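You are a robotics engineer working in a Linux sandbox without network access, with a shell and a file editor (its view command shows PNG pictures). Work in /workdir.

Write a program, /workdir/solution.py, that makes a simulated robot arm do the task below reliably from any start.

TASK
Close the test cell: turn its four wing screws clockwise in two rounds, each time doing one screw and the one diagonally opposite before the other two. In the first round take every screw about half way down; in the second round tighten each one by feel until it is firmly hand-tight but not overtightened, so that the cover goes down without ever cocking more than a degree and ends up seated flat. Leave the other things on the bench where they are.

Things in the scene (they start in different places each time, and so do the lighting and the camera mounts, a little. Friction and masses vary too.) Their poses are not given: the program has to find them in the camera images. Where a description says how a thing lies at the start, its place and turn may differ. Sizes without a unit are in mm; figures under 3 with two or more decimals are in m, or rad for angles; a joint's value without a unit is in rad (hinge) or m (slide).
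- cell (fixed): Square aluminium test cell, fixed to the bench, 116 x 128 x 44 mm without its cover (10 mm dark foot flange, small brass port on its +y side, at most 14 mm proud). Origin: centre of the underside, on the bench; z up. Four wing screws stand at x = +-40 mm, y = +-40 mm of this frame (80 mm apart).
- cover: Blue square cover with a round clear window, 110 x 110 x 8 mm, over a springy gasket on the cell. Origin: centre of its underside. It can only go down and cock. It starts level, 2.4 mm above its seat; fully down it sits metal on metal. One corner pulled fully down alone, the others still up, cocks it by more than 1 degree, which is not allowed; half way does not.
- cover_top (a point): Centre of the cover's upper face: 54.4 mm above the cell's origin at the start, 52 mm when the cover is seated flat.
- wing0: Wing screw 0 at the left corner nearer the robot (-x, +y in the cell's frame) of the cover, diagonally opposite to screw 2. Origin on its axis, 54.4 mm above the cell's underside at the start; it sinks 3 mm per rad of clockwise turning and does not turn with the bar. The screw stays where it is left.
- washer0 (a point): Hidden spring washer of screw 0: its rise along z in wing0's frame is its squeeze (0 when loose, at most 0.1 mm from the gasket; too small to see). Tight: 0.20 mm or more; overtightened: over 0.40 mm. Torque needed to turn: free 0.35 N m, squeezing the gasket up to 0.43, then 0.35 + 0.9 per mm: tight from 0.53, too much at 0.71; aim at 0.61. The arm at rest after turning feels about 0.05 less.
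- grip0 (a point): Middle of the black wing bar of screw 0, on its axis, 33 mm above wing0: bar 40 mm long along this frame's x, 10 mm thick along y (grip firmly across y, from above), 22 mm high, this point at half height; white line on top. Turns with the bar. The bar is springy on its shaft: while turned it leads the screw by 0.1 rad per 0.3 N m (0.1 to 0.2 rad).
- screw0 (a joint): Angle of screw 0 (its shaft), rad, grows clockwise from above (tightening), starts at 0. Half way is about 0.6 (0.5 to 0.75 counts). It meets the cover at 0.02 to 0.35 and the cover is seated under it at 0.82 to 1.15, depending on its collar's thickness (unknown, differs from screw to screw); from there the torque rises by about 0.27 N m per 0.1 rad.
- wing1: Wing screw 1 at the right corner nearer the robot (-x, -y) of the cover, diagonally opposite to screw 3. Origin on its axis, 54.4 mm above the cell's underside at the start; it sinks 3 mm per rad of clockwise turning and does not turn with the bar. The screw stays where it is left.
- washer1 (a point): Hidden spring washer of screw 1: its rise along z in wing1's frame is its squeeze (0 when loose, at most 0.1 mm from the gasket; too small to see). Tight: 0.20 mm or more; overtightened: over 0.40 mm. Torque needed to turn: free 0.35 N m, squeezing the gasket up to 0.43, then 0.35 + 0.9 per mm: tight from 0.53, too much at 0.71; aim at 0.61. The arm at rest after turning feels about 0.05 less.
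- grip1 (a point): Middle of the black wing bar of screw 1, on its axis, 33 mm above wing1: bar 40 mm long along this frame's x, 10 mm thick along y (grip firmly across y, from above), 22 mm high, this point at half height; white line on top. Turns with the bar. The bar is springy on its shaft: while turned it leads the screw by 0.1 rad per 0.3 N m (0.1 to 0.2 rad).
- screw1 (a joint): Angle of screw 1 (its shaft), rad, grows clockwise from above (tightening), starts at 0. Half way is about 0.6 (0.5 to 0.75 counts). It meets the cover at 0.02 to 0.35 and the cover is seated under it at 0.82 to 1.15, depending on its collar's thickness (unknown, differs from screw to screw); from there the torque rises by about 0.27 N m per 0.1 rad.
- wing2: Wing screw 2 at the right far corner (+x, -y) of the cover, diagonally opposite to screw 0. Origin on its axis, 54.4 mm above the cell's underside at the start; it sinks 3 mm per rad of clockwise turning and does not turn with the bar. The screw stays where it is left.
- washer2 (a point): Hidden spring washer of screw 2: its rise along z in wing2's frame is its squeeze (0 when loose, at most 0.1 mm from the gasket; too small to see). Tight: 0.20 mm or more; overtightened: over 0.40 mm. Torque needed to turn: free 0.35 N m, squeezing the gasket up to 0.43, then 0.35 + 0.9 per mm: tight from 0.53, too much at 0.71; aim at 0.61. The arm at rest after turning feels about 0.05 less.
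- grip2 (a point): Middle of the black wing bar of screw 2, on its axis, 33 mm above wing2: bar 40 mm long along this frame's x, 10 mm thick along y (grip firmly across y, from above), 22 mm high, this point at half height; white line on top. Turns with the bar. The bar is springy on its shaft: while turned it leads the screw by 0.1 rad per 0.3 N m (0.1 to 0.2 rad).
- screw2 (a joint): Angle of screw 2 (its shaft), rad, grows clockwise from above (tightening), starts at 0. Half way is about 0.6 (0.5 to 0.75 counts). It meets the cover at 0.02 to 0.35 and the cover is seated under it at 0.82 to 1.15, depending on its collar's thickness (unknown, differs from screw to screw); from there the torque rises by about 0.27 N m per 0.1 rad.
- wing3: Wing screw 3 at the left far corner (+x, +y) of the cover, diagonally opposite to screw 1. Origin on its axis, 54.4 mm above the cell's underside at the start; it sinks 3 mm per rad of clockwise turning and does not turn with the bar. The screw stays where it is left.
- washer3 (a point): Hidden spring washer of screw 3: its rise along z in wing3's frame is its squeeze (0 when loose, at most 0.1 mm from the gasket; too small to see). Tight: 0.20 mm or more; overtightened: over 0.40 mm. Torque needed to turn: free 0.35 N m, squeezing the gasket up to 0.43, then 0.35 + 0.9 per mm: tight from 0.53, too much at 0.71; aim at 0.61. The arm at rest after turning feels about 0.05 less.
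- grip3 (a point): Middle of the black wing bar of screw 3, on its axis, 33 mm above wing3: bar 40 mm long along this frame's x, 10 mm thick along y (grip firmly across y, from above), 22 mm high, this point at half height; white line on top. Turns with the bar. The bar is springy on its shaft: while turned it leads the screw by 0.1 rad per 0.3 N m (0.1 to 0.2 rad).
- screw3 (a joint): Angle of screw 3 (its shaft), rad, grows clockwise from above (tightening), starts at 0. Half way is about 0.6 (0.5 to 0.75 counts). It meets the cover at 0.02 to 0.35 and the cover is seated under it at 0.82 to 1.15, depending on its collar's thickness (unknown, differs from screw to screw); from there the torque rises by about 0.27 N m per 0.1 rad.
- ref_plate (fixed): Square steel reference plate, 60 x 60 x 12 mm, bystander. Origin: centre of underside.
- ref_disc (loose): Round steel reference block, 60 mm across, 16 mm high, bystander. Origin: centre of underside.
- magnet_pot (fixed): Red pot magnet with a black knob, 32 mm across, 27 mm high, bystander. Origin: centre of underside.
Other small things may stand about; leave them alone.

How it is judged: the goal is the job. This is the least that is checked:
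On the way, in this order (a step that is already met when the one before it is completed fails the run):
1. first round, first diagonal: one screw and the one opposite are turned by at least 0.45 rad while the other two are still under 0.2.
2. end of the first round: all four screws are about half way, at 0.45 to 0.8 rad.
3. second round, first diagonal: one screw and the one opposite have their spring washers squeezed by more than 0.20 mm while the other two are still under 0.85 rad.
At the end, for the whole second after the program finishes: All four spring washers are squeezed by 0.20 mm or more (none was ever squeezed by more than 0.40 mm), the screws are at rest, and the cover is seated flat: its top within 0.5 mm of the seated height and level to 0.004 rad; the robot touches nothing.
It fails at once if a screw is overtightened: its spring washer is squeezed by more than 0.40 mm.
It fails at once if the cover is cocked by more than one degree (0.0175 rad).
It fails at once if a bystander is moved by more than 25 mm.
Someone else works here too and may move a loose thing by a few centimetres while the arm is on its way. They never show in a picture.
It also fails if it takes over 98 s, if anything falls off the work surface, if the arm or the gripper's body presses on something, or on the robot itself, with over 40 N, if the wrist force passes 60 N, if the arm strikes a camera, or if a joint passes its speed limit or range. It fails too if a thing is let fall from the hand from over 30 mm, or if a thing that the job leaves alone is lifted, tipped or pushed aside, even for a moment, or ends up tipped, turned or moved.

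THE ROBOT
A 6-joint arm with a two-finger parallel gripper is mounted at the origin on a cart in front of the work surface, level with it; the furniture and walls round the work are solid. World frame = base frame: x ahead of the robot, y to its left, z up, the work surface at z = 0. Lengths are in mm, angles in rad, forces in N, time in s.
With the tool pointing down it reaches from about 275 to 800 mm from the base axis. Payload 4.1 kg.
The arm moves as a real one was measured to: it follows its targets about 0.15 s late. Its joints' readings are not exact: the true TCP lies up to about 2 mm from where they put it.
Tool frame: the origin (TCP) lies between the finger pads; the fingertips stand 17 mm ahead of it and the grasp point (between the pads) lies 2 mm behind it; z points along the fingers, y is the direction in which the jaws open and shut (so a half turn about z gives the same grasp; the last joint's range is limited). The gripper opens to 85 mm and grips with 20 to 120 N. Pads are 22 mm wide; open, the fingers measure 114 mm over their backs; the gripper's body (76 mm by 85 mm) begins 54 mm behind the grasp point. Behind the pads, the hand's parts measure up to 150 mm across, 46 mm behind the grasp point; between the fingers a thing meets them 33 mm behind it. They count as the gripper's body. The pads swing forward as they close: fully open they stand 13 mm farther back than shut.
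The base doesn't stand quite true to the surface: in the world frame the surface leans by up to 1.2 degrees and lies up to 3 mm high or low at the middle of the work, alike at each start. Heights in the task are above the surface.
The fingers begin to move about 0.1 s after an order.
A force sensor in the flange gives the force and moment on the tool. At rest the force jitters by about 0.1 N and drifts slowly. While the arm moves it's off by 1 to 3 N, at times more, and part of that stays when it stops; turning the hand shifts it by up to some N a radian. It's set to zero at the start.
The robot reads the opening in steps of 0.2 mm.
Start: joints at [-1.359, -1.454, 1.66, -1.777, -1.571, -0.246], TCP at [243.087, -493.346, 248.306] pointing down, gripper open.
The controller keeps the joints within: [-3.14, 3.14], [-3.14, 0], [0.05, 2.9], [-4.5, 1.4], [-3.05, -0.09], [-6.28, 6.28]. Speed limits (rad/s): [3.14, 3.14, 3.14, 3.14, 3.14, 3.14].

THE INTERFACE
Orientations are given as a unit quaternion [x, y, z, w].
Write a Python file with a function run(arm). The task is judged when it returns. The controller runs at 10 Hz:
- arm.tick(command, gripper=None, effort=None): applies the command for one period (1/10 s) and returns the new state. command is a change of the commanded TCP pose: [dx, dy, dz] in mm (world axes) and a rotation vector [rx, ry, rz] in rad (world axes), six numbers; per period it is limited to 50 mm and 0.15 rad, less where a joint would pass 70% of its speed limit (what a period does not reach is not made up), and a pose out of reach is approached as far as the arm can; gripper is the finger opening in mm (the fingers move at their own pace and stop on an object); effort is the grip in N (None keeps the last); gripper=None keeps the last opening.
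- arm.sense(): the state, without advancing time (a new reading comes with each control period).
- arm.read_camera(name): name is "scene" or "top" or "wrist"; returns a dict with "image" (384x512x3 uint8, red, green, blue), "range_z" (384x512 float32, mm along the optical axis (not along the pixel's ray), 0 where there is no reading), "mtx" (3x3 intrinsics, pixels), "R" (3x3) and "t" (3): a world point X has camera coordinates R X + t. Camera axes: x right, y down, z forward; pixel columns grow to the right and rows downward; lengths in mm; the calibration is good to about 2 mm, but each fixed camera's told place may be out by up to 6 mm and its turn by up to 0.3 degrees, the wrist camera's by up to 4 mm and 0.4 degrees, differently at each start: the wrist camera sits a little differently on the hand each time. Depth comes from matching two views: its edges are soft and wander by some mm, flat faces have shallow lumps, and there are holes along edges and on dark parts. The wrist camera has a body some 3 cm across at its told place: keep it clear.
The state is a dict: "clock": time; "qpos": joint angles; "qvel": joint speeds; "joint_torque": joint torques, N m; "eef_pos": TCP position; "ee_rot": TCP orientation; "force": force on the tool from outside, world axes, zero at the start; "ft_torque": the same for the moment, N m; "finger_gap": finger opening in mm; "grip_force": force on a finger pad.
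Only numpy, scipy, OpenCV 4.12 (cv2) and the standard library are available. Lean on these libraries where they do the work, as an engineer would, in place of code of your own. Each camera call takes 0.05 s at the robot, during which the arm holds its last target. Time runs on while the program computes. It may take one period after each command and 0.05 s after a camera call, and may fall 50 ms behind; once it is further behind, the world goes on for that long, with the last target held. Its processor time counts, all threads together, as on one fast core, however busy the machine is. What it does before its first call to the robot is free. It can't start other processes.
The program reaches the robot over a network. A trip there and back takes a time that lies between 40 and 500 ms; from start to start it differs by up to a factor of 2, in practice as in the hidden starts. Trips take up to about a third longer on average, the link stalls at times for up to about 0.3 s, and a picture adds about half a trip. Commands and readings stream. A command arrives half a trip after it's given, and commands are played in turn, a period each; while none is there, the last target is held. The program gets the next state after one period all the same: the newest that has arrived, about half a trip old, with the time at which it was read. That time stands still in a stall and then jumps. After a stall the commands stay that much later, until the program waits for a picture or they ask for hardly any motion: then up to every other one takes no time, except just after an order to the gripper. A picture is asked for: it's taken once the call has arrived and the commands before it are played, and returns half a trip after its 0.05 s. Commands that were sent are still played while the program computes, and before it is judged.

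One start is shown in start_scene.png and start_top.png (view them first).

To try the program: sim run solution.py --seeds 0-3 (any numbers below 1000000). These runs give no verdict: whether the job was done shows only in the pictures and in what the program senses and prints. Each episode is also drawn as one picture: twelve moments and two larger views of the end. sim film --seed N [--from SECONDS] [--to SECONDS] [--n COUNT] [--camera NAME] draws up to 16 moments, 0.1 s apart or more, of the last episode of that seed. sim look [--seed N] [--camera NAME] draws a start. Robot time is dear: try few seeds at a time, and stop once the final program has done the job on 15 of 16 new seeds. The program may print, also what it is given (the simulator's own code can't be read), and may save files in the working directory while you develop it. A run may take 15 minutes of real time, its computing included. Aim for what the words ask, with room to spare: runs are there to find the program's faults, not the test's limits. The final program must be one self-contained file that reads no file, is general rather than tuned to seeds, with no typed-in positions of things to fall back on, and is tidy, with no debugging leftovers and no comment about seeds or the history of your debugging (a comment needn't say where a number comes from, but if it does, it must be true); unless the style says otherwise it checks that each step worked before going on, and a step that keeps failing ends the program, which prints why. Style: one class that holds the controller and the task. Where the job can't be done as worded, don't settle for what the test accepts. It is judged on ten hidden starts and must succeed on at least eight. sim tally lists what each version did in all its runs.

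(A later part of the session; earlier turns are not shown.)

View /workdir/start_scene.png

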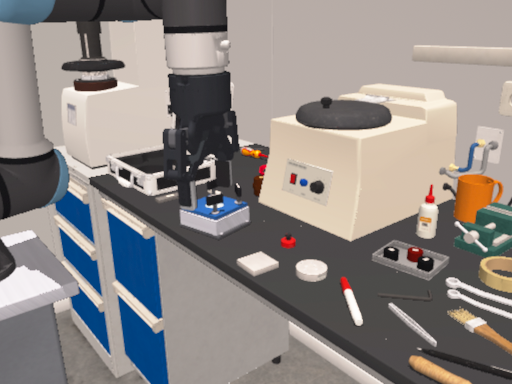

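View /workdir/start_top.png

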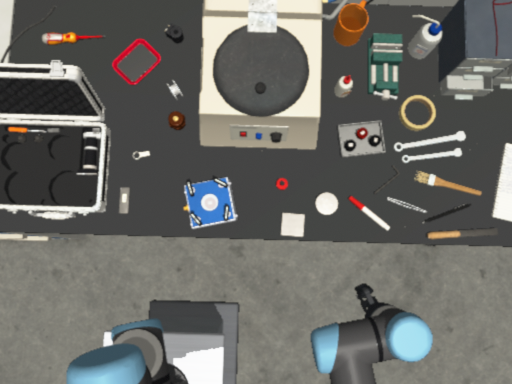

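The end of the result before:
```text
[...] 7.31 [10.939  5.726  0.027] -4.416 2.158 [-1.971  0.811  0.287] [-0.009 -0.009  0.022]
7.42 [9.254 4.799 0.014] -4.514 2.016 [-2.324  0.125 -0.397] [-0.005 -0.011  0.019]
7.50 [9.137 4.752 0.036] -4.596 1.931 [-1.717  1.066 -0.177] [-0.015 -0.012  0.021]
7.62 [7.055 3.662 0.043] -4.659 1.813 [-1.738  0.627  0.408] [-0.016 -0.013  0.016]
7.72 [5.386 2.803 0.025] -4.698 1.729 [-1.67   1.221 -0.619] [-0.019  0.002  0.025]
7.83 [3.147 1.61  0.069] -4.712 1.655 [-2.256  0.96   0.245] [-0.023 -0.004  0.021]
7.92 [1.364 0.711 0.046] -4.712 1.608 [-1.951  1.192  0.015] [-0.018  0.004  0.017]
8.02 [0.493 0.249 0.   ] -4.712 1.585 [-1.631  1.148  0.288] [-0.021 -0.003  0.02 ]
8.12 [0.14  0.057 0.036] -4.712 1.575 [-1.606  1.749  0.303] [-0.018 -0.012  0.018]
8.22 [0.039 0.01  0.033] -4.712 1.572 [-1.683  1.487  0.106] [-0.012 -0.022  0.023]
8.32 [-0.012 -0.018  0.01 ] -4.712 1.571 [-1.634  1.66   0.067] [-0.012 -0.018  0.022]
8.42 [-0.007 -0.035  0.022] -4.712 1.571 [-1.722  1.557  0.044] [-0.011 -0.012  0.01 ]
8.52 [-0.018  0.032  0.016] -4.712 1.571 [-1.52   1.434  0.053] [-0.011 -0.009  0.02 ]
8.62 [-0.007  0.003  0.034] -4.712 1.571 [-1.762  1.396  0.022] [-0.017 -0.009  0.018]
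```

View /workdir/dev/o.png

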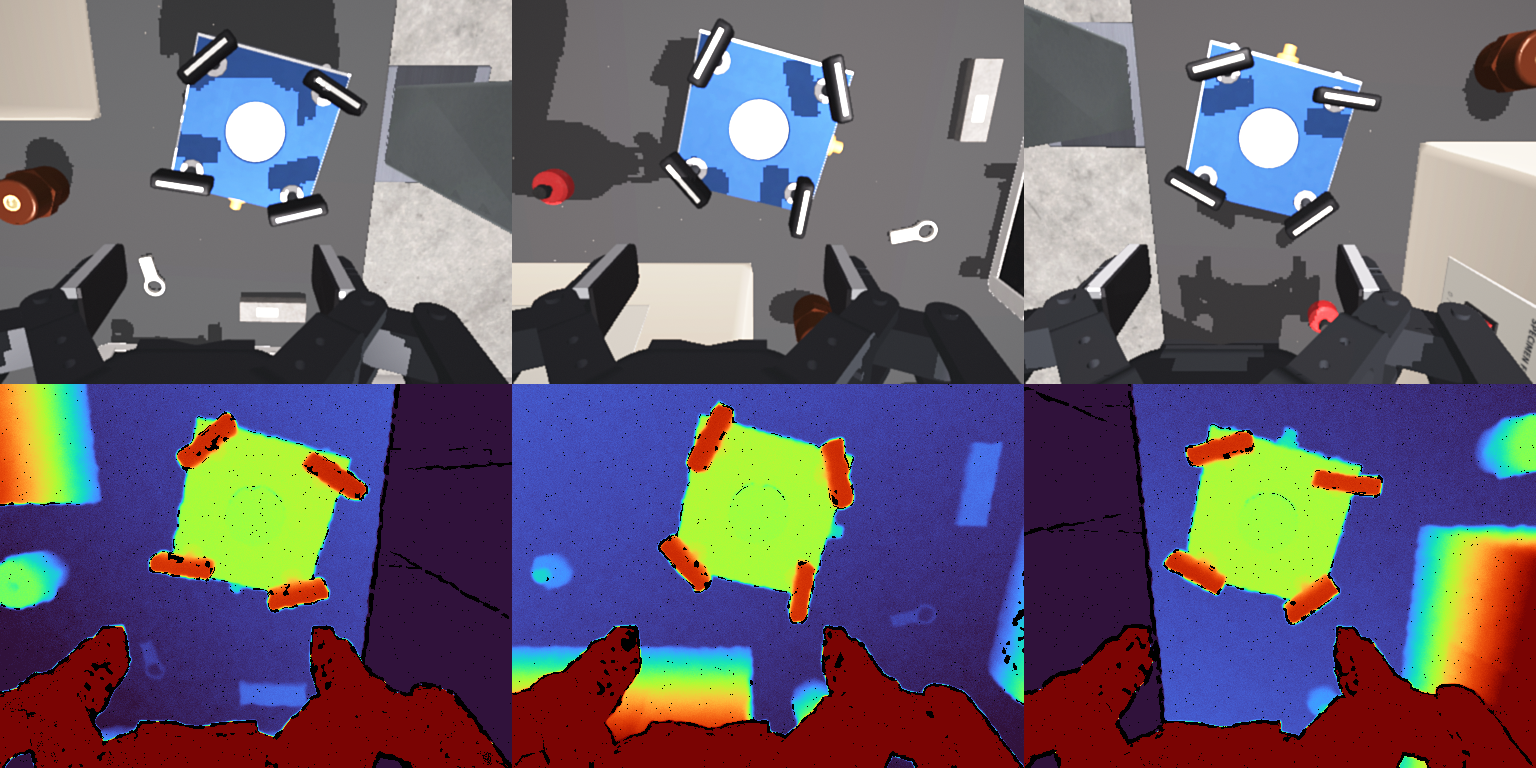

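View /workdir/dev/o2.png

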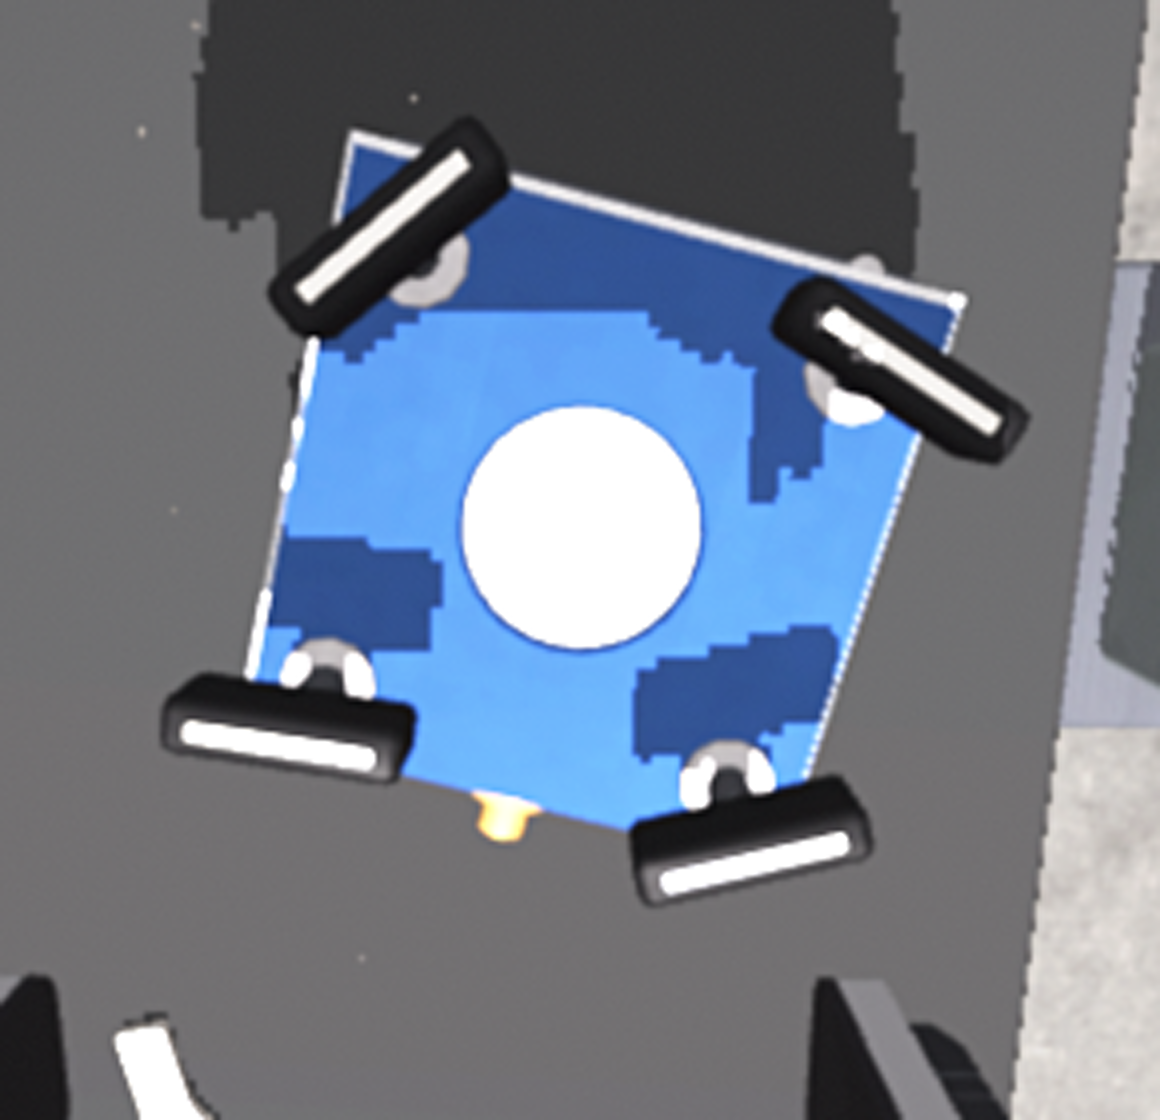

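```bash
cd /workdir; cat > dev/a2.py <<'E'
import numpy as np,pickle,cv2,glob,time
from scipy.spatial.transform import Rotation as Ro
np.set_printoptions(precision=3,suppress=True,linewidth=200)
d=pickle.load(open(glob.glob('dev/p1_*.pkl')[0],'rb'))
def plane(Q):
    A=np.c_[Q[:,:2]-C0[:2],np.ones(len(Q))];k=np.ones(len(Q),bool)
    for i in range(4):
        x=np.linalg.lstsq(A[k],Q[k,2],rcond=None)[0];r=Q[:,2]-A@x;k=abs(r)<3*1.48*np.median(abs(r))
    return x,r[k].std()
C0=np.array([526,-67,52.])
for c,s in [(d['top'],None)]+d['w']:
    z=c['range_z'];v,u=np.mgrid[:384,:512];K=c['mtx']
    P=(np.dstack([(u-K[0,2])/K[0,0]*z,(v-K[1,2])/K[1,1]*z,z])-c['t'])@c['R']
    hsv=cv2.cvtColor(c['image'],cv2.COLOR_RGB2HSV)
    m=(abs(hsv[...,0]-108.)<10)&(hsv[...,1]>100)&(abs(P[...,2]-52)<25)&(z>0)
    m=cv2.erode(m.astype('u1'),np.ones((5,5)))>0
    x,sd=plane(P[m]);xb,sb=plane(P[(z>0)&(abs(P[...,2])<10)&(np.linalg.norm(P[...,:2]-C0[:2],axis=2)<250)])
    print('cover',x*[57.3,57.3,1],sd,'bench',xb*[57.3,57.3,1],sb)
    if s is None: continue
    n=np.array([-xb[0],-xb[1],1]);n/=np.linalg.norm(n)
    ex=np.cross([0,1,0],n);ex/=np.linalg.norm(ex);ey=np.cross(n,ex);o=np.array([*C0[:2],x[2]])+44*n
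    H=K@np.c_[c['R']@ex*.4,c['R']@ey*.4,c['R']@(o-100*ex-100*ey)+c['t']]
    g=cv2.warpPerspective(c['image'].min(2),H,(500,500),flags=cv2.INTER_LINEAR|cv2.WARP_INVERSE_MAP)
    nn,l,st,_=cv2.connectedComponentsWithStats((g>130).astype('u1'));L=[]
    for k in range(1,nn):
        q=np.argwhere(l==k)[:,::-1]*.4-100
        if len(q)<200: continue
        w,V=np.linalg.eigh(np.cov(q.T));w=np.sqrt(12*w)
        if 25<w[1]<40 and w[0]<6: print(w,o+q.mean(0)@[ex,ey],np.arctan(V[1,1]/V[0,1]));L.append(q.mean(0))
    L=np.array(L);print('mean',L.mean(0),np.linalg.norm(L-L.mean(0),axis=1))
E
python3 dev/a2.py
```

```text
cover [-3.782 -0.485 51.716] 3.598766203957849 bench [-0.387 -0.422 -3.267] 3.5640758351497244
cover [-1.233 -0.905 51.995] 0.689069441052334 bench [-1.234 -0.901 -2.334] 0.7484017685858373
[ 3.018 30.272] [ 550.584 -114.838   96.233] 0.6498126757964806
[ 3.155 30.973] [473.675 -95.334  97.583] -0.5397412835981328
[ 4.589 32.173] [569.816 -37.089  94.596] -0.1609371485424497
[ 4.804 32.224] [493.376 -17.347  95.933] 0.2426564245100968
mean [-5.086  0.157] [56.527 56.355 56.093 56.51 ]
cover [-0.945 -0.684 51.993] 0.6840848452028323 bench [-0.946 -0.623 -2.334] 0.7406997694729681
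[ 3.601 31.085] [ 553.509 -116.742   96.088] 0.648381398491903
[ 3.941 30.993] [476.867 -96.354  97.132] -0.548950778859679
[ 4.257 31.495] [573.992 -38.566  94.9  ] -0.15127896646333325
[ 4.781 33.091] [497.198 -18.34   95.948] 0.25731162359820886
mean [-1.335 -0.979] [56.704 56.466 56.573 56.671]
cover [-0.719 -0.904 51.84 ] 0.6835034445043566 bench [-0.694 -0.904 -2.499] 0.7411917575250933
[ 4.256 31.097] [ 553.049 -120.099   96.359] 0.6514163100663886
[ 4.203 30.962] [ 475.598 -100.288   96.985] -0.5496533872602237
[ 1.688 30.922] [565.973 -85.034  95.649] 1.3206085651891386
[ 4.042 31.315] [572.836 -42.522  94.895] -0.151215903736059
[ 4.359 32.578] [496.478 -22.242  95.5  ] 0.27190198586465675
mean [ 6.253 -7.732] [50.324 62.936 34.962 50.972 63.255]
```

```bash
cd /workdir; cat > dev/core.py <<'E'
"""Close the test cell: two cross-wise rounds on its four wing screws."""
from itertools import combinations

import cv2
import numpy as np
from scipy.spatial.transform import Rotation

# Cell geometry (mm, rad).
COVER_TOP = 54.4            # above the bench
BAR_TOP = 44.0              # above the cover
BAR_HEIGHT = 22.0
BAR_THICKNESS = 10.0
SCREW_RADIUS = 40.0 * np.sqrt(2.0)
PITCH = 3.0                 # mm per rad


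class Failure(Exception):
    """A step that did not work."""


def wrap(angle, period):
    """The equivalent of angle, modulo period, that is nearest to zero."""
    return (angle + period / 2) % period - period / 2


class CellCloser:
    def __init__(self, arm):
        self.arm = arm
        self.state = arm.sense()
        self.bench = Rotation.identity()
        self.pos = np.array(self.state["eef_pos"], float)
        self.rot = Rotation.from_quat(self.state["ee_rot"])
        x_axis = self.rot.apply([1, 0, 0])
        self.yaw = np.arctan2(x_axis[1], x_axis[0])

    def tool(self, yaw):
        return self.bench * Rotation.from_euler("xz", [np.pi, yaw])

    def step(self, pos=None, yaw=None, gripper=None, effort=None):
        pos = self.pos if pos is None else np.array(pos, float)
        yaw = self.yaw if yaw is None else yaw
        rot = self.tool(yaw)
        command = np.r_[pos - self.pos, (rot * self.rot.inv()).as_rotvec()]
        self.state = self.arm.tick(command, gripper, effort)
        self.pos, self.rot, self.yaw = pos, rot, yaw

    def lag(self):
        turn = self.rot * Rotation.from_quat(self.state["ee_rot"]).inv()
        return self.pos - self.state["eef_pos"], turn.as_rotvec()[2]

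    def move(self, pos, yaw, speed=450.0):
        start, start_yaw = self.pos, self.yaw
        duration = max(np.linalg.norm(pos - start) / speed, abs(yaw - start_yaw) / 1.4)
        count = int(15 * duration) + 3
        for u in np.linspace(0, 1, count + 1)[1:]:
            u = u * u * (3 - 2 * u)
            self.step(start + u * (pos - start), start_yaw + u * (yaw - start_yaw))

    def settle(self, mm=0.3, rad=0.003):
        for _ in range(30):
            offset, turn = self.lag()
            if np.linalg.norm(offset) < mm and abs(turn) < rad:
                return
            self.step()
        raise Failure("the arm does not reach its target")

    @staticmethod
    def cloud(view):
        depth, mtx = view["range_z"], view["mtx"]
        v, u = np.indices(depth.shape)
        rays = np.dstack([(u - mtx[0, 2]) / mtx[0, 0], (v - mtx[1, 2]) / mtx[1, 1], np.ones(depth.shape)])
        points = (rays * depth[..., None] - view["t"]) @ view["R"]
        points[depth <= 0] = np.nan
        return points

    @staticmethod
    def blue(view, points):
        hsv = cv2.cvtColor(view["image"], cv2.COLOR_RGB2HSV)
        return (cv2.inRange(hsv, (97, 90, 30), (120, 255, 255)) > 0) & (abs(points[..., 2] - COVER_TOP) < 25)

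    def find_cover(self):
        view = self.arm.read_camera("top")
        points = self.cloud(view)
        blue = self.blue(view, points)
        count, labels = cv2.connectedComponents(cv2.dilate(blue.astype(np.uint8), np.ones((3, 3))))
        found = []
        for label in range(1, count):
            blob = points[blue & (labels == label)]
            if len(blob) > 300:
                centre, size, _ = cv2.minAreaRect(blob[:, :2].astype(np.float32))
                found.append((np.abs(np.subtract(size, 110)).max(), *centre, np.median(blob[:, 2])))
        if not found or min(found)[0] > 30:
            raise Failure("the top camera shows no blue cover")
        return np.array(min(found)[1:])

    @staticmethod
    def fit_plane(points, origin):
        design = np.c_[points[:, :2] - origin[:2], np.ones(len(points))]
        keep = np.ones(len(points), bool)
        for _ in range(3):
            plane = np.linalg.lstsq(design[keep], points[keep, 2], rcond=None)[0]
            error = abs(points[:, 2] - design @ plane)
            keep = error < 4 * np.median(error)
        return plane

    def read_bars(self, centre, sunk=0.0):
        view = self.arm.read_camera("wrist")
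        points = self.cloud(view)
        distance = np.linalg.norm(points[..., :2] - centre[:2], axis=2)
        cover = cv2.erode((self.blue(view, points) & (distance < 85)).astype(np.uint8), np.ones((3, 3))) > 0
        bench = (abs(points[..., 2] - centre[2] + COVER_TOP) < 12) & (distance < 250)
        if cover.sum() < 2000 or bench.sum() < 5000:
            raise Failure("the wrist camera does not show the cover and the bench")
        slope = self.fit_plane(points[bench][::10], centre)[:2]
        height = self.fit_plane(points[cover][::2], centre)[2]
        frame = Rotation.from_rotvec([slope[1], -slope[0], 0]).as_matrix()
        origin = np.r_[centre[:2], height] + BAR_TOP * frame[:, 2]
        scale, half = 0.4, 100.0
        corner = origin - half * (frame[:, 0] + frame[:, 1])
        homography = view["mtx"] @ np.c_[scale * view["R"] @ frame[:, :2], view["R"] @ corner + view["t"]]
        flat = cv2.warpPerspective(view["image"].min(axis=2), homography, (500, 500), flags=cv2.INTER_LINEAR | cv2.WARP_INVERSE_MAP)
        for level in (0.55, 0.7, 0.4, 0.85, 0.3):
            count, labels, stats, _ = cv2.connectedComponentsWithStats((flat > level * np.percentile(flat, 99)).astype(np.uint8))
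            lines = []
            for label in np.flatnonzero((stats[:, 4] > 300) & (stats[:, 4] < 1500)):
                m = cv2.moments((labels == label).astype(np.uint8))
                width, length = scale * np.sqrt(12 * np.linalg.eigvalsh([[m["mu20"], m["mu11"]], [m["mu11"], m["mu02"]]]) / m["m00"])
                if 27 < length < 37 and 2 < width < 6.5:
                    lines.append([scale * m["m10"] / m["m00"] - half, scale * m["m01"] / m["m00"] - half, 0.5 * np.arctan2(2 * m["mu11"], m["mu20"] - m["mu02"])])
            for four in map(np.array, combinations(lines, 4)):
                middle = four[:, :2].mean(axis=0)
                spokes = (four[:, :2] - middle) @ [1, 1j]
                order = np.argsort(np.angle(spokes))
                folded = spokes[order] / 1j ** np.arange(4)
                if abs(folded - SCREW_RADIUS * folded.mean() / abs(folded.mean())).max() < 3:
                    return dict(centre=origin + frame[:, :2] @ middle, slope=slope, spokes=np.angle(folded.mean()) + np.arange(4) * np.pi / 2, bars=four[order, 2])
        raise Failure("the wrist camera does not show the four wing bars")

    def look(self, centre, yaw):
        self.move(centre + [0, 0, 115] - self.tool(yaw).apply([45, 14, 0]), yaw)
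        self.settle()
        return self.read_bars(centre)

    def survey(self):
        self.cover = self.find_cover()
        a = self.look(self.cover, -np.pi / 2)
        b = self.look(self.cover, -np.pi)
        def unbias(p, q):
            return (p + q) / 2 + np.array([q[1] - p[1], p[0] - q[0]]) / -2
        self.centre = np.r_[unbias(a["centre"][:2], b["centre"][:2]), (a["centre"][2] + b["centre"][2]) / 2]
        slope = unbias(a["slope"], b["slope"])
        self.bench = Rotation.from_rotvec([slope[1], -slope[0], 0])
        self.spokes, self.bars = b["spokes"], b["bars"]
        print(a, b, self.centre, slope)
E
cat dev/core.py > dev/p2.py; cat >> dev/p2.py <<'E'
import pickle
def run(arm):
    c=CellCloser(arm);log=[];st=c.step;tag=['']
    def step(*a,**k):
        st(*a,**k);log.append((tag[0],c.pos,c.yaw,c.state))
    c.step=step
    try:
        c.survey()
        i=0;g=c.centre+c.bench.apply([SCREW_RADIUS*np.cos(c.spokes[i]),SCREW_RADIUS*np.sin(c.spokes[i]),-11]);n=c.bench.apply([0,0,1])
        y=-np.pi+.6+wrap(c.bars[i]+np.pi-.6,np.pi)
        c.step(gripper=32,effort=20);c.move(g+40*n,y);c.settle();tag[0]='down';c.move(g,y,120);c.settle()
        def hold(t,k,p=None,yy=None,**kw):
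            tag[0]=t
            for _ in range(k): c.step(p,yy,**kw)
        hold('tare',3);hold('close',12,gripper=0,effort=20);hold('firm',8,gripper=0,effort=100)
        for nm,d in (('y',[0,.4,0]),('x',[.4,0,0]),('z',[0,0,.4])):
            hold(nm,7,g+c.tool(y).apply(d));hold('0',6,g)
        tag[0]='turn'
        for k in range(1,24): c.step(g-n*3*max(0,k*.03-.12),y-k*.03)
        hold('rest',10)
        tag[0]='back'
        for k in range(4): c.step(None,c.yaw+.03)
        hold('rest',6);hold('open',8,gripper=32);tag[0]='up';c.move(g+40*n,c.yaw,120)
        r=c.look(c.cover,-np.pi);print(wrap(c.bars-r['bars'],np.pi))
    finally: pickle.dump(log,open('/workdir/dev/log.pkl','wb'))
E
cat > dev/show.py <<'E'
import numpy as np,pickle,sys
from scipy.spatial.transform import Rotation as Ro
np.set_printoptions(precision=2,suppress=True,linewidth=200,floatmode='fixed',sign=' ')
for t,p,y,s in pickle.load(open('dev/log.pkl','rb')):
    if not t: continue
    R=Ro.from_quat(s['ee_rot']).as_matrix();ym=np.arctan2(R[1,0],R[0,0]);ym=y+(ym-y+np.pi)%(2*np.pi)-np.pi
    print('%5s %.2f'%(t,s['clock']),(s['eef_pos']-p)@R,'%.3f %.3f'%(y,ym),s['force']@R,(s['ft_torque']@R)[:2],'%.3f'%s['ft_torque'][2],'%.1f %.0f %.3f'%(s['finger_gap'],s['grip_force'],s['joint_torque'][5]))
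E
sim run dev/p2.py --seeds 2; python3 dev/show.py
```

```text
seed 2: ran (23.51 s)
  peaks (forces smoothed over 0.04 s; joint_speed as a share of its limit): {'wrist_N': 35.57, 'joint_speed': 0.37}
  printed:
    {'centre': array([521.74872543, -66.14813561,  96.11216627]), 'slope': array([-0.02164546, -0.01568209]), 'spokes': array([-2.60510422, -1.0343079 ,  0.53648843,  2.10728476]), 'bars': array([-0.54088836,  0.65051427, -0.15851011,  0.24537264])} {'centre': array([525.36921311, -67.54552376,  96.01684966]), 'slope': array([-0.01661182, -0.01092362]), 'spokes': array([-2.61583609, -1.04503976,  0.52575657,  2.09655289]), 'bars': array([-0.55159313,  0.64929303, -0.15358666,  0.26053151])} [524.25766334 -65.03658584  96.06450796] [-0.02150788 -0.01078604]
    [ 5.57626851e-01 -2.64087434e-03 -3.16652554e-03 -5.40561705e-04]
seed 2 drawn, picture: /workdir/pics/film_3_2.png
1 run
 down 6.83 [-0.05  0.01 -1.77] -3.693 -3.693 [ 1.86 -0.69 -0.09] [-0.03 -0.04] 0.028 32.0 0 -0.004
 down 6.92 [-0.04 -0.02 -6.18] -3.693 -3.693 [ 1.67 -0.61 -0.32] [-0.03 -0.03] 0.028 32.0 0 -0.018
 down 7.03 [ -0.10  -0.01 -11.27] -3.693 -3.693 [ 1.99 -0.52 -0.37] [-0.04 -0.04] 0.031 32.0 0 0.002
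 down 7.12 [ -0.09  -0.02 -15.19] -3.693 -3.693 [ 1.86 -0.64 -0.52] [-0.04 -0.03] 0.029 32.0 0 -0.003
 down 7.22 [ -0.08  -0.00 -17.11] -3.693 -3.693 [ 2.27 -1.03 -0.24] [-0.04 -0.05] 0.032 32.0 0 0.010
 down 7.31 [ -0.08  -0.00 -18.01] -3.693 -3.693 [ 2.01 -0.96 -0.49] [-0.04 -0.03] 0.034 32.0 0 0.005
 down 7.43 [ -0.06  -0.02 -13.75] -3.693 -3.693 [ 1.82 -1.26 -0.35] [-0.04 -0.04] 0.024 32.0 0 0.004
 down 7.51 [ -0.01  -0.00 -10.50] -3.693 -3.693 [ 1.79 -0.89  0.50] [-0.04 -0.04] 0.028 32.0 0 -0.012
 down 7.63 [ 0.00 -0.03 -4.11] -3.693 -3.693 [ 1.97 -1.08  0.35] [-0.04 -0.04] 0.032 32.0 0 -0.017
 down 7.72 [ 0.04 -0.01 -1.65] -3.693 -3.693 [ 1.86 -0.90  0.73] [-0.03 -0.03] 0.027 32.0 0 0.005
 down 7.83 [ 0.05 -0.02 -0.38] -3.693 -3.693 [ 2.31 -0.96  0.17] [-0.03 -0.04] 0.038 32.0 0 -0.007
 down 7.93 [ 0.00 -0.03 -0.12] -3.693 -3.693 [ 2.07 -1.19 -0.06] [-0.04 -0.05] 0.038 32.0 0 0.004
 tare 8.03 [ 0.04 -0.01 -0.02] -3.693 -3.693 [ 1.97 -0.97 -0.07] [-0.04 -0.05] 0.035 32.0 0 0.007
 tare 8.12 [ 0.00 -0.04 -0.01] -3.693 -3.693 [ 1.97 -0.73 -0.14] [-0.05 -0.04] 0.035 32.0 0 0.010
 tare 8.22 [ 0.02 -0.02  0.01] -3.693 -3.693 [ 2.08 -1.10  0.04] [-0.03 -0.04] 0.023 32.0 0 -0.009
close 8.33 [ 0.01 -0.02 -0.03] -3.693 -3.693 [ 2.14 -1.16  0.17] [-0.03 -0.04] 0.020 32.0 0 0.014
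close 8.43 [-0.01 -0.01 -0.02] -3.693 -3.693 [ 1.98 -0.94 -0.25] [-0.04 -0.04] 0.029 32.0 0 -0.005
close 8.52 [-0.00 -0.02 -0.02] -3.693 -3.693 [ 1.89 -0.99  0.07] [-0.04 -0.04] 0.028 19.9 0 0.005
close 8.62 [-0.20 -2.20 -0.18] -3.693 -3.695 [  7.73 -26.82 -10.03] [ 6.90  1.59] 0.025 9.8 21 -0.036
close 8.72 [-0.22 -2.25 -0.22] -3.693 -3.695 [  7.80 -26.31  -9.43] [ 6.79  1.56] 0.029 9.8 21 -0.029
close 8.82 [-0.23 -2.24 -0.21] -3.693 -3.695 [  7.61 -26.16  -9.37] [ 6.77  1.57] 0.032 9.8 21 -0.025
close 8.93 [-0.23 -2.26 -0.23] -3.693 -3.695 [  7.89 -26.29  -9.34] [ 6.76  1.56] 0.032 9.8 21 -0.046
close 9.03 [-0.24 -2.25 -0.22] -3.693 -3.695 [  8.09 -26.26  -9.20] [ 6.76  1.56] 0.032 9.8 21 -0.032
close 9.12 [-0.24 -2.24 -0.23] -3.693 -3.695 [  7.62 -26.23  -9.33] [ 6.77  1.57] 0.038 9.8 21 -0.027
close 9.23 [-0.23 -2.25 -0.22] -3.693 -3.695 [  7.82 -26.31  -9.53] [ 6.77  1.57] 0.030 9.8 21 -0.030
close 9.32 [-0.21 -2.24 -0.23] -3.693 -3.695 [  7.97 -26.31  -9.36] [ 6.77  1.57] 0.024 9.8 21 -0.033
close 9.43 [-0.21 -2.24 -0.21] -3.693 -3.695 [  7.85 -26.28  -9.46] [ 6.77  1.57] 0.033 9.8 21 -0.038
 firm 9.53 [-0.22 -2.23 -0.21] -3.693 -3.695 [  7.89 -26.40  -9.46] [ 6.77  1.56] 0.040 9.8 21 -0.041
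 firm 9.62 [-0.26 -2.33 -0.38] -3.693 -3.695 [ 10.16 -27.26 -13.86] [ 7.18  2.21] 0.012 8.4 105 -0.041
 firm 9.62 [-0.26 -2.33 -0.38] -3.693 -3.695 [ 10.16 -27.26 -13.86] [ 7.18  2.21] 0.012 8.4 105 -0.041
 firm 9.82 [-0.25 -2.32 -0.38] -3.693 -3.695 [ 10.00 -27.19 -13.88] [ 7.18  2.18] 0.012 8.4 105 -0.048
 firm 9.93 [-0.24 -2.34 -0.36] -3.693 -3.695 [ 10.07 -27.26 -13.83] [ 7.18  2.19] 0.017 8.4 105 -0.021
 firm 10.03 [-0.26 -2.33 -0.38] -3.693 -3.695 [ 10.14 -27.32 -14.16] [ 7.17  2.18] 0.017 8.4 105 -0.020
 firm 10.12 [-0.25 -2.34 -0.39] -3.693 -3.695 [ 10.02 -27.39 -14.03] [ 7.19  2.18] 0.016 8.4 105 -0.020
 firm 10.23 [-0.25 -2.32 -0.36] -3.693 -3.695 [ 10.16 -27.40 -13.76] [ 7.18  2.18] 0.021 8.4 105 -0.044
    y 10.32 [-0.25 -2.74 -0.37] -3.693 -3.695 [ 10.06 -27.15 -13.58] [ 7.17  2.17] 0.024 8.4 105 -0.048
    y 10.43 [-0.24 -2.72 -0.37] -3.693 -3.695 [ 10.17 -27.31 -13.81] [ 7.18  2.18] 0.013 8.4 105 -0.028
    y 10.51 [-0.22 -2.63 -0.37] -3.693 -3.695 [ 10.24 -27.93 -14.16] [ 7.38  2.24] 0.022 8.4 105 -0.023
    y 10.62 [-0.22 -2.56 -0.35] -3.693 -3.695 [ 10.56 -29.29 -14.35] [ 7.71  2.32] 0.022 8.4 105 -0.047
    y 10.73 [-0.25 -2.53 -0.36] -3.693 -3.695 [ 10.77 -29.38 -14.39] [ 7.80  2.33] 0.016 8.4 105 -0.044
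    y 10.82 [-0.23 -2.53 -0.36] -3.693 -3.695 [ 10.58 -29.43 -14.31] [ 7.81  2.34] 0.014 8.4 105 -0.045
    y 10.93 [-0.24 -2.53 -0.37] -3.693 -3.695 [ 10.47 -29.69 -14.49] [ 7.82  2.34] 0.015 8.4 105 -0.034
    0 11.03 [-0.27 -2.15 -0.38] -3.693 -3.695 [ 10.58 -29.48 -14.54] [ 7.82  2.34] 0.012 8.4 105 -0.042
    0 11.12 [-0.26 -2.14 -0.37] -3.693 -3.695 [ 10.48 -29.58 -14.44] [ 7.81  2.34] 0.017 8.4 105 -0.040
    0 11.23 [-0.23 -2.26 -0.35] -3.693 -3.695 [ 10.54 -28.53 -13.98] [ 7.52  2.26] 0.021 8.4 105 -0.045
    0 11.32 [-0.27 -2.30 -0.39] -3.693 -3.695 [ 10.17 -27.81 -13.98] [ 7.28  2.21] 0.011 8.4 105 -0.033
    0 11.43 [-0.26 -2.33 -0.39] -3.693 -3.695 [ 10.27 -27.16 -13.94] [ 7.19  2.19] 0.020 8.4 105 -0.038
    0 11.53 [-0.25 -2.33 -0.38] -3.693 -3.695 [ 10.12 -27.35 -13.86] [ 7.18  2.18] 0.018 8.4 105 -0.035
    x 11.62 [-0.64 -2.32 -0.38] -3.693 -3.695 [  9.82 -27.13 -13.83] [ 7.18  2.18] 0.018 8.4 105 -0.049
    x 11.72 [-0.65 -2.34 -0.35] -3.693 -3.695 [  9.91 -27.35 -13.95] [ 7.17  2.17] 0.015 8.4 105 -0.048
    x 11.82 [-0.55 -2.32 -0.37] -3.693 -3.695 [  8.38 -27.30 -12.67] [ 7.12  1.73] 0.028 8.4 105 -0.030
    x 11.93 [-0.49 -2.32 -0.40] -3.693 -3.695 [  6.77 -26.95 -11.43] [ 7.05  1.32] 0.030 8.4 104 -0.046
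    x 12.03 [-0.47 -2.31 -0.42] -3.693 -3.695 [  6.43 -26.73 -11.04] [ 7.01  1.21] 0.034 8.4 104 -0.032
    x 12.12 [-0.46 -2.31 -0.39] -3.693 -3.695 [  6.23 -26.77 -11.07] [ 7.00  1.17] 0.027 8.4 104 -0.031
    x 12.22 [-0.48 -2.33 -0.41] -3.693 -3.695 [  6.25 -26.75 -10.79] [ 7.00  1.17] 0.040 8.4 104 -0.046
    0 12.33 [-0.07 -2.32 -0.42] -3.693 -3.695 [  6.22 -26.65 -10.82] [ 7.00  1.16] 0.037 8.4 104 -0.035
    0 12.43 [-0.06 -2.29 -0.41] -3.693 -3.695 [  6.39 -26.97 -11.21] [ 7.00  1.18] 0.034 8.4 104 -0.041
    0 12.52 [-0.14 -2.35 -0.39] -3.693 -3.695 [  7.61 -26.92 -12.06] [ 7.04  1.56] 0.024 8.4 104 -0.036
    0 12.63 [-0.24 -2.35 -0.40] -3.693 -3.695 [  9.25 -27.39 -13.52] [ 7.13  2.05] 0.017 8.4 105 -0.039
    0 12.72 [-0.25 -2.33 -0.40] -3.693 -3.695 [  9.85 -27.31 -13.90] [ 7.17  2.14] 0.014 8.4 105 -0.040
    0 12.82 [-0.25 -2.34 -0.39] -3.693 -3.695 [  9.90 -27.49 -14.09] [ 7.17  2.18] 0.015 8.4 105 -0.038
    z 12.93 [-0.23 -2.32 -0.76] -3.693 -3.695 [  9.95 -27.39 -13.97] [ 7.18  2.18] 0.018 8.4 105 -0.035
    z 13.03 [-0.25 -2.33 -0.78] -3.693 -3.695 [  9.79 -27.36 -13.87] [ 7.18  2.20] 0.020 8.4 105 -0.025
    z 13.12 [-0.29 -2.33 -0.71] -3.693 -3.695 [ 11.41 -27.48 -17.53] [ 7.25  2.58] 0.005 8.4 105 -0.050
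    z 13.22 [-0.33 -2.34 -0.68] -3.693 -3.695 [ 12.66 -27.92 -19.94] [ 7.31  2.92] -0.009 8.4 106 -0.050
    z 13.31 [-0.33 -2.32 -0.66] -3.693 -3.695 [ 12.90 -28.07 -20.28] [ 7.33  3.00] -0.007 8.4 106 -0.045
    z 13.42 [-0.34 -2.33 -0.67] -3.693 -3.695 [ 13.08 -28.18 -20.54] [ 7.33  3.03] -0.006 8.4 106 -0.021
    z 13.52 [-0.32 -2.32 -0.66] -3.693 -3.695 [ 12.95 -28.06 -20.53] [ 7.34  3.03] -0.016 8.4 106 -0.019
    0 13.62 [-0.33 -2.33 -0.27] -3.693 -3.695 [ 12.99 -27.98 -20.73] [ 7.33  3.03] -0.017 8.4 106 -0.036
    0 13.72 [-0.33 -2.33 -0.25] -3.693 -3.695 [ 12.80 -28.07 -20.74] [ 7.33  3.04] -0.005 8.4 106 -0.041
    0 13.83 [-0.28 -2.33 -0.32] -3.693 -3.695 [ 11.47 -27.73 -16.97] [ 7.26  2.60] 0.008 8.4 105 -0.033
    0 13.93 [-0.26 -2.32 -0.37] -3.693 -3.695 [ 10.07 -27.55 -14.34] [ 7.20  2.28] 0.009 8.4 105 -0.021
    0 14.03 [-0.25 -2.34 -0.36] -3.693 -3.695 [  9.83 -27.49 -13.73] [ 7.17  2.22] 0.010 8.4 105 -0.031
    0 14.13 [-0.26 -2.32 -0.39] -3.693 -3.695 [  9.82 -27.48 -13.88] [ 7.17  2.18] 0.011 8.4 105 -0.027
 turn 14.22 [-0.24 -2.32 -0.38] -3.723 -3.695 [  9.82 -27.51 -14.01] [ 7.17  2.19] 0.013 8.4 105 -0.054
 turn 14.32 [-0.26 -2.33 -0.38] -3.753 -3.695 [  9.97 -27.27 -13.74] [ 7.17  2.19] 0.013 8.4 105 0.228
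 turn 14.43 [-0.27 -2.31 -0.37] -3.783 -3.707 [  9.55 -27.40 -13.46] [ 7.14  2.07] 0.057 8.4 105 0.261
 turn 14.52 [-0.32 -2.29 -0.37] -3.813 -3.727 [  8.91 -27.10 -13.12] [ 7.12  1.88] 0.114 8.4 105 0.164
 turn 14.62 [-0.39 -2.27 -0.45] -3.843 -3.755 [  8.30 -26.61 -13.42] [ 7.08  1.61] 0.186 8.4 105 0.169
 turn 14.73 [-0.45 -2.17 -0.55] -3.873 -3.789 [  6.92 -26.70 -12.87] [ 7.01  1.27] 0.269 8.4 104 0.247
 turn 14.82 [-0.55 -2.17 -0.62] -3.903 -3.816 [  6.17 -26.99 -12.89] [ 6.96  1.08] 0.340 8.4 104 0.287
 turn 14.93 [-0.59 -2.10 -0.64] -3.933 -3.846 [  5.32 -26.42 -12.07] [ 6.83  0.74] 0.330 8.4 104 0.296
 turn 15.03 [-0.69 -2.05 -0.63] -3.963 -3.876 [  4.20 -26.29 -11.90] [ 6.72  0.47] 0.340 8.4 104 0.273
 turn 15.13 [-0.76 -1.98 -0.65] -3.993 -3.908 [  3.13 -25.71 -11.94] [ 6.59  0.19] 0.337 8.4 104 0.285
 turn 15.23 [-0.78 -1.92 -0.60] -4.023 -3.938 [  1.75 -25.03 -11.55] [ 6.47 -0.09] 0.338 8.4 104 0.286
 turn 15.33 [-0.88 -1.88 -0.64] -4.053 -3.968 [  1.45 -24.47 -11.33] [ 6.33 -0.35] 0.346 8.4 104 0.302
 turn 15.43 [-0.95 -1.81 -0.64] -4.083 -3.998 [ -0.02 -24.08 -11.24] [ 6.18 -0.59] 0.336 8.4 104 0.322
 turn 15.53 [-0.98 -1.72 -0.66] -4.113 -4.028 [ -0.54 -23.93 -10.63] [ 6.03 -0.82] 0.359 8.4 104 0.298
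 turn 15.62 [-1.06 -1.65 -0.70] -4.143 -4.056 [ -1.58 -23.23 -10.53] [ 5.88 -1.05] 0.365 8.4 104 0.297
 turn 15.72 [-1.09 -1.60 -0.66] -4.173 -4.086 [ -2.68 -22.68 -10.10] [ 5.71 -1.29] 0.360 8.4 104 0.323
 turn 15.82 [-1.15 -1.50 -0.68] -4.203 -4.116 [ -2.94 -21.78  -9.86] [ 5.53 -1.52] 0.376 8.4 104 0.322
 turn 15.93 [-1.20 -1.46 -0.68] -4.233 -4.146 [ -4.00 -21.06  -9.85] [ 5.33 -1.74] 0.376 8.4 104 0.315
 turn 16.02 [-1.26 -1.40 -0.68] -4.263 -4.175 [ -5.13 -20.79  -9.43] [ 5.14 -1.96] 0.379 8.4 104 0.311
 turn 16.13 [-1.28 -1.31 -0.68] -4.293 -4.208 [ -5.72 -20.08  -8.37] [ 4.92 -2.19] 0.384 8.4 104 0.328
 turn 16.22 [-1.35 -1.23 -0.70] -4.323 -4.233 [ -6.92 -19.34  -8.55] [ 4.74 -2.36] 0.384 8.4 104 0.329
 turn 16.32 [-1.39 -1.16 -0.70] -4.353 -4.265 [ -7.34 -18.11  -8.06] [ 4.51 -2.58] 0.392 8.4 104 0.313
 turn 16.43 [-1.43 -1.08 -0.69] -4.383 -4.298 [ -8.04 -17.45  -7.34] [ 4.25 -2.80] 0.406 8.4 103 0.355
 rest 16.53 [-1.49 -1.00 -0.64] -4.383 -4.328 [ -8.99 -16.87  -7.15] [ 4.02 -2.98] 0.412 8.4 103 0.352
 rest 16.62 [-1.49 -0.95 -0.53] -4.383 -4.353 [ -8.87 -16.53  -6.56] [ 3.82 -3.12] 0.411 8.4 103 0.183
 rest 16.73 [-1.53 -0.89 -0.48] -4.383 -4.375 [-10.10 -15.81  -6.21] [ 3.64 -3.25] 0.412 8.4 103 0.054
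 rest 16.79 [-1.51 -0.87 -0.44] -4.383 -4.380 [-10.27 -15.53  -6.29] [ 3.62 -3.26] 0.412 8.4 103 0.207
 rest 16.79 [-1.51 -0.87 -0.44] -4.383 -4.380 [-10.27 -15.53  -6.29] [ 3.62 -3.26] 0.412 8.4 103 0.207
 rest 17.03 [-1.56 -0.86 -0.46] -4.383 -4.384 [-10.42 -15.47  -5.94] [ 3.59 -3.29] 0.410 8.4 103 0.334
 rest 17.11 [-1.55 -0.85 -0.47] -4.383 -4.384 [-10.24 -15.60  -6.19] [ 3.59 -3.30] 0.413 8.4 103 0.325
 rest 17.19 [-1.52 -0.83 -0.46] -4.383 -4.384 [-10.31 -15.51  -6.36] [ 3.58 -3.29] 0.413 8.4 103 0.346
 rest 17.33 [-1.55 -0.87 -0.45] -4.383 -4.384 [-10.08 -15.61  -6.13] [ 3.59 -3.29] 0.412 8.4 103 0.344
 rest 17.43 [-1.54 -0.84 -0.44] -4.383 -4.384 [-10.36 -15.67  -6.44] [ 3.59 -3.29] 0.404 8.4 103 0.335
 back 17.52 [-1.53 -0.86 -0.46] -4.353 -4.384 [-10.24 -15.63  -6.10] [ 3.57 -3.29] 0.417 8.4 103 0.349
 back 17.63 [-1.53 -0.85 -0.43] -4.323 -4.384 [-10.30 -15.64  -6.23] [ 3.59 -3.29] 0.418 8.4 103 0.111
 back 17.71 [-1.54 -0.86 -0.45] -4.293 -4.378 [-10.52 -15.73  -6.40] [ 3.66 -3.25] 0.384 8.4 103 -0.030
 back 17.83 [-1.50 -0.95 -0.44] -4.263 -4.350 [ -9.02 -16.41  -7.24] [ 3.92 -3.05] 0.312 8.4 103 0.135
 rest 17.93 [-1.46 -1.02 -0.44] -4.263 -4.325 [ -8.45 -17.62  -7.59] [ 4.16 -2.89] 0.242 8.4 103 0.122
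 rest 18.02 [-1.43 -1.08 -0.45] -4.263 -4.295 [ -8.09 -18.24  -8.47] [ 4.39 -2.68] 0.155 8.4 103 0.275
 rest 18.13 [-1.40 -1.16 -0.42] -4.263 -4.274 [ -6.93 -18.42  -8.62] [ 4.53 -2.52] 0.111 8.4 104 0.294
 rest 18.23 [-1.38 -1.16 -0.44] -4.263 -4.267 [ -6.93 -18.44  -8.98] [ 4.57 -2.49] 0.095 8.4 104 0.106
 rest 18.33 [-1.39 -1.19 -0.45] -4.263 -4.265 [ -6.63 -18.55  -8.83] [ 4.59 -2.48] 0.094 8.4 104 0.039
 rest 18.43 [-1.41 -1.18 -0.45] -4.263 -4.265 [ -6.71 -18.55  -9.09] [ 4.59 -2.47] 0.085 8.4 104 0.025
 open 18.52 [-1.38 -1.16 -0.43] -4.263 -4.265 [ -6.48 -18.63  -8.91] [ 4.58 -2.46] 0.089 8.4 104 0.004
 open 18.63 [-1.41 -1.17 -0.43] -4.263 -4.265 [ -6.63 -18.42  -8.85] [ 4.59 -2.46] 0.096 8.4 104 -0.008
 open 18.73 [-0.86 -0.85 -0.15] -4.263 -4.264 [ 3.06 -0.40  0.01] [-0.15  0.12] 0.023 14.3 0 -0.004
 open 18.82 [-0.10 -0.07 -0.07] -4.263 -4.263 [ 2.14 -1.34 -0.03] [-0.05 -0.01] 0.029 27.8 0 -0.002
 open 18.93 [-0.01 -0.02 -0.01] -4.263 -4.263 [ 2.09 -1.42  0.15] [-0.05 -0.02] 0.034 32.0 0 -0.009
 open 18.97 [-0.02 -0.03 -0.02] -4.263 -4.263 [ 2.30 -1.22 -0.03] [-0.05 -0.02] 0.025 32.0 0 -0.014
 open 18.97 [-0.02 -0.03 -0.02] -4.263 -4.263 [ 2.30 -1.22 -0.03] [-0.05 -0.02] 0.025 32.0 0 -0.014
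 open 19.23 [-0.01 -0.03  0.01] -4.263 -4.263 [ 2.06 -1.32 -0.01] [-0.05 -0.02] 0.033 32.0 0 -0.008
   up 19.32 [ 0.01 -0.03  1.79] -4.263 -4.263 [ 2.45 -1.59 -0.12] [-0.05 -0.02] 0.036 32.0 0 -0.010
   up 19.43 [ 0.01 -0.01  6.50] -4.263 -4.263 [ 2.11 -1.43  0.03] [-0.05 -0.02] 0.035 32.0 0 -0.009
   up 19.53 [ 0.05 -0.03 12.59] -4.263 -4.263 [ 2.04 -1.37  0.36] [-0.05 -0.01] 0.027 32.0 0 -0.002
   up 19.63 [ 0.06 -0.04 17.89] -4.263 -4.263 [ 1.67 -1.63  0.35] [-0.05 -0.01] 0.035 32.0 0 -0.000
   up 19.73 [-0.01 -0.05 21.35] -4.263 -4.263 [ 1.28 -1.77  0.30] [-0.05 -0.01] 0.028 32.0 0 0.007
   up 19.82 [-0.03 -0.02 22.32] -4.263 -4.263 [ 1.62 -1.45  0.38] [-0.04 -0.02] 0.031 32.0 0 -0.009
   up 19.93 [-0.04  0.01 19.23] -4.263 -4.263 [ 2.20 -1.78  0.55] [-0.05 -0.01] 0.029 32.0 0 0.015
   up 20.02 [-0.07  0.03 14.32] -4.263 -4.263 [ 1.58 -1.95 -0.03] [-0.05 -0.02] 0.017 32.0 0 0.000
   up 20.12 [ 0.35 -1.14  7.97] -4.249 -4.263 [ 1.67 -1.52  0.28] [-0.04 -0.01] 0.029 32.0 0 0.007
   up 20.23 [ 1.46 -4.42  4.76] -4.209 -4.263 [ 2.20 -0.89  0.24] [-0.03 -0.01] 0.036 32.0 0 -0.082
   up 20.32 [ 3.10 -9.16  5.05] -4.147 -4.259 [ 1.59 -1.63 -0.02] [-0.03 -0.01] 0.024 32.0 0 -0.281
   up 20.43 [  5.15 -14.15   6.71] -4.066 -4.240 [ 1.88 -1.96  0.01] [-0.02 -0.01] 0.017 32.0 0 -0.405
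   up 20.52 [  7.56 -18.64   8.71] -3.972 -4.205 [ 2.07 -2.32  0.77] [-0.03 -0.01] 0.021 32.0 0 -0.362
   up 20.62 [ 10.34 -21.76  10.39] -3.868 -4.146 [ 2.47 -1.21  0.41] [-0.02 -0.02] 0.032 32.0 0 -0.335
   up 20.72 [ 13.36 -23.43  11.60] -3.758 -4.070 [ 2.31 -1.10  0.44] [-0.03 -0.02] 0.029 32.0 0 -0.291
   up 20.83 [ 16.01 -22.22  11.75] -3.646 -3.963 [ 2.67 -1.81  0.25] [-0.04 -0.02] 0.032 32.0 0 -0.226
   up 20.92 [ 19.25 -22.44  12.71] -3.536 -3.878 [ 2.16 -1.06 -0.34] [-0.03 -0.03] 0.030 32.0 0 -0.137
   up 21.02 [ 20.92 -19.27  12.21] -3.432 -3.761 [ 2.66 -0.03 -0.54] [-0.03 -0.03] 0.035 32.0 0 -0.093
   up 21.13 [ 21.26 -15.38  11.25] -3.338 -3.642 [ 2.35 -1.66  0.22] [-0.04 -0.05] 0.041 32.0 0 -0.002
   up 21.23 [ 20.68 -11.83  10.22] -3.258 -3.534 [ 3.41 -0.01  0.45] [-0.04 -0.05] 0.038 32.0 0 0.080
   up 21.33 [18.64 -8.24  8.78] -3.196 -3.432 [ 2.77 -0.42 -0.73] [-0.04 -0.06] 0.033 32.0 0 0.168
   up 21.41 [16.73 -6.03  7.65] -3.156 -3.363 [ 2.00 -0.80  0.47] [-0.02 -0.07] 0.031 32.0 0 0.177
   up 21.52 [10.59 -2.75  4.71] -3.142 -3.269 [ 2.07 -0.26  0.22] [-0.03 -0.09] 0.037 32.0 0 0.324
   up 21.62 [ 5.93 -1.20  2.51] -3.142 -3.212 [ 2.39 -0.29  0.19] [-0.03 -0.08] 0.034 32.0 0 0.325
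   up 21.73 [ 2.22 -0.39  0.97] -3.142 -3.169 [ 2.19 -0.51 -0.17] [-0.03 -0.09] 0.048 32.0 0 0.396
   up 21.82 [ 0.68 -0.12  0.30] -3.142 -3.150 [ 1.75 -0.85  0.19] [-0.02 -0.06] 0.030 32.0 0 0.237
   up 21.93 [ 0.17 -0.04  0.05] -3.142 -3.144 [ 1.98 -0.91  0.22] [-0.02 -0.05] 0.028 32.0 0 0.066
```

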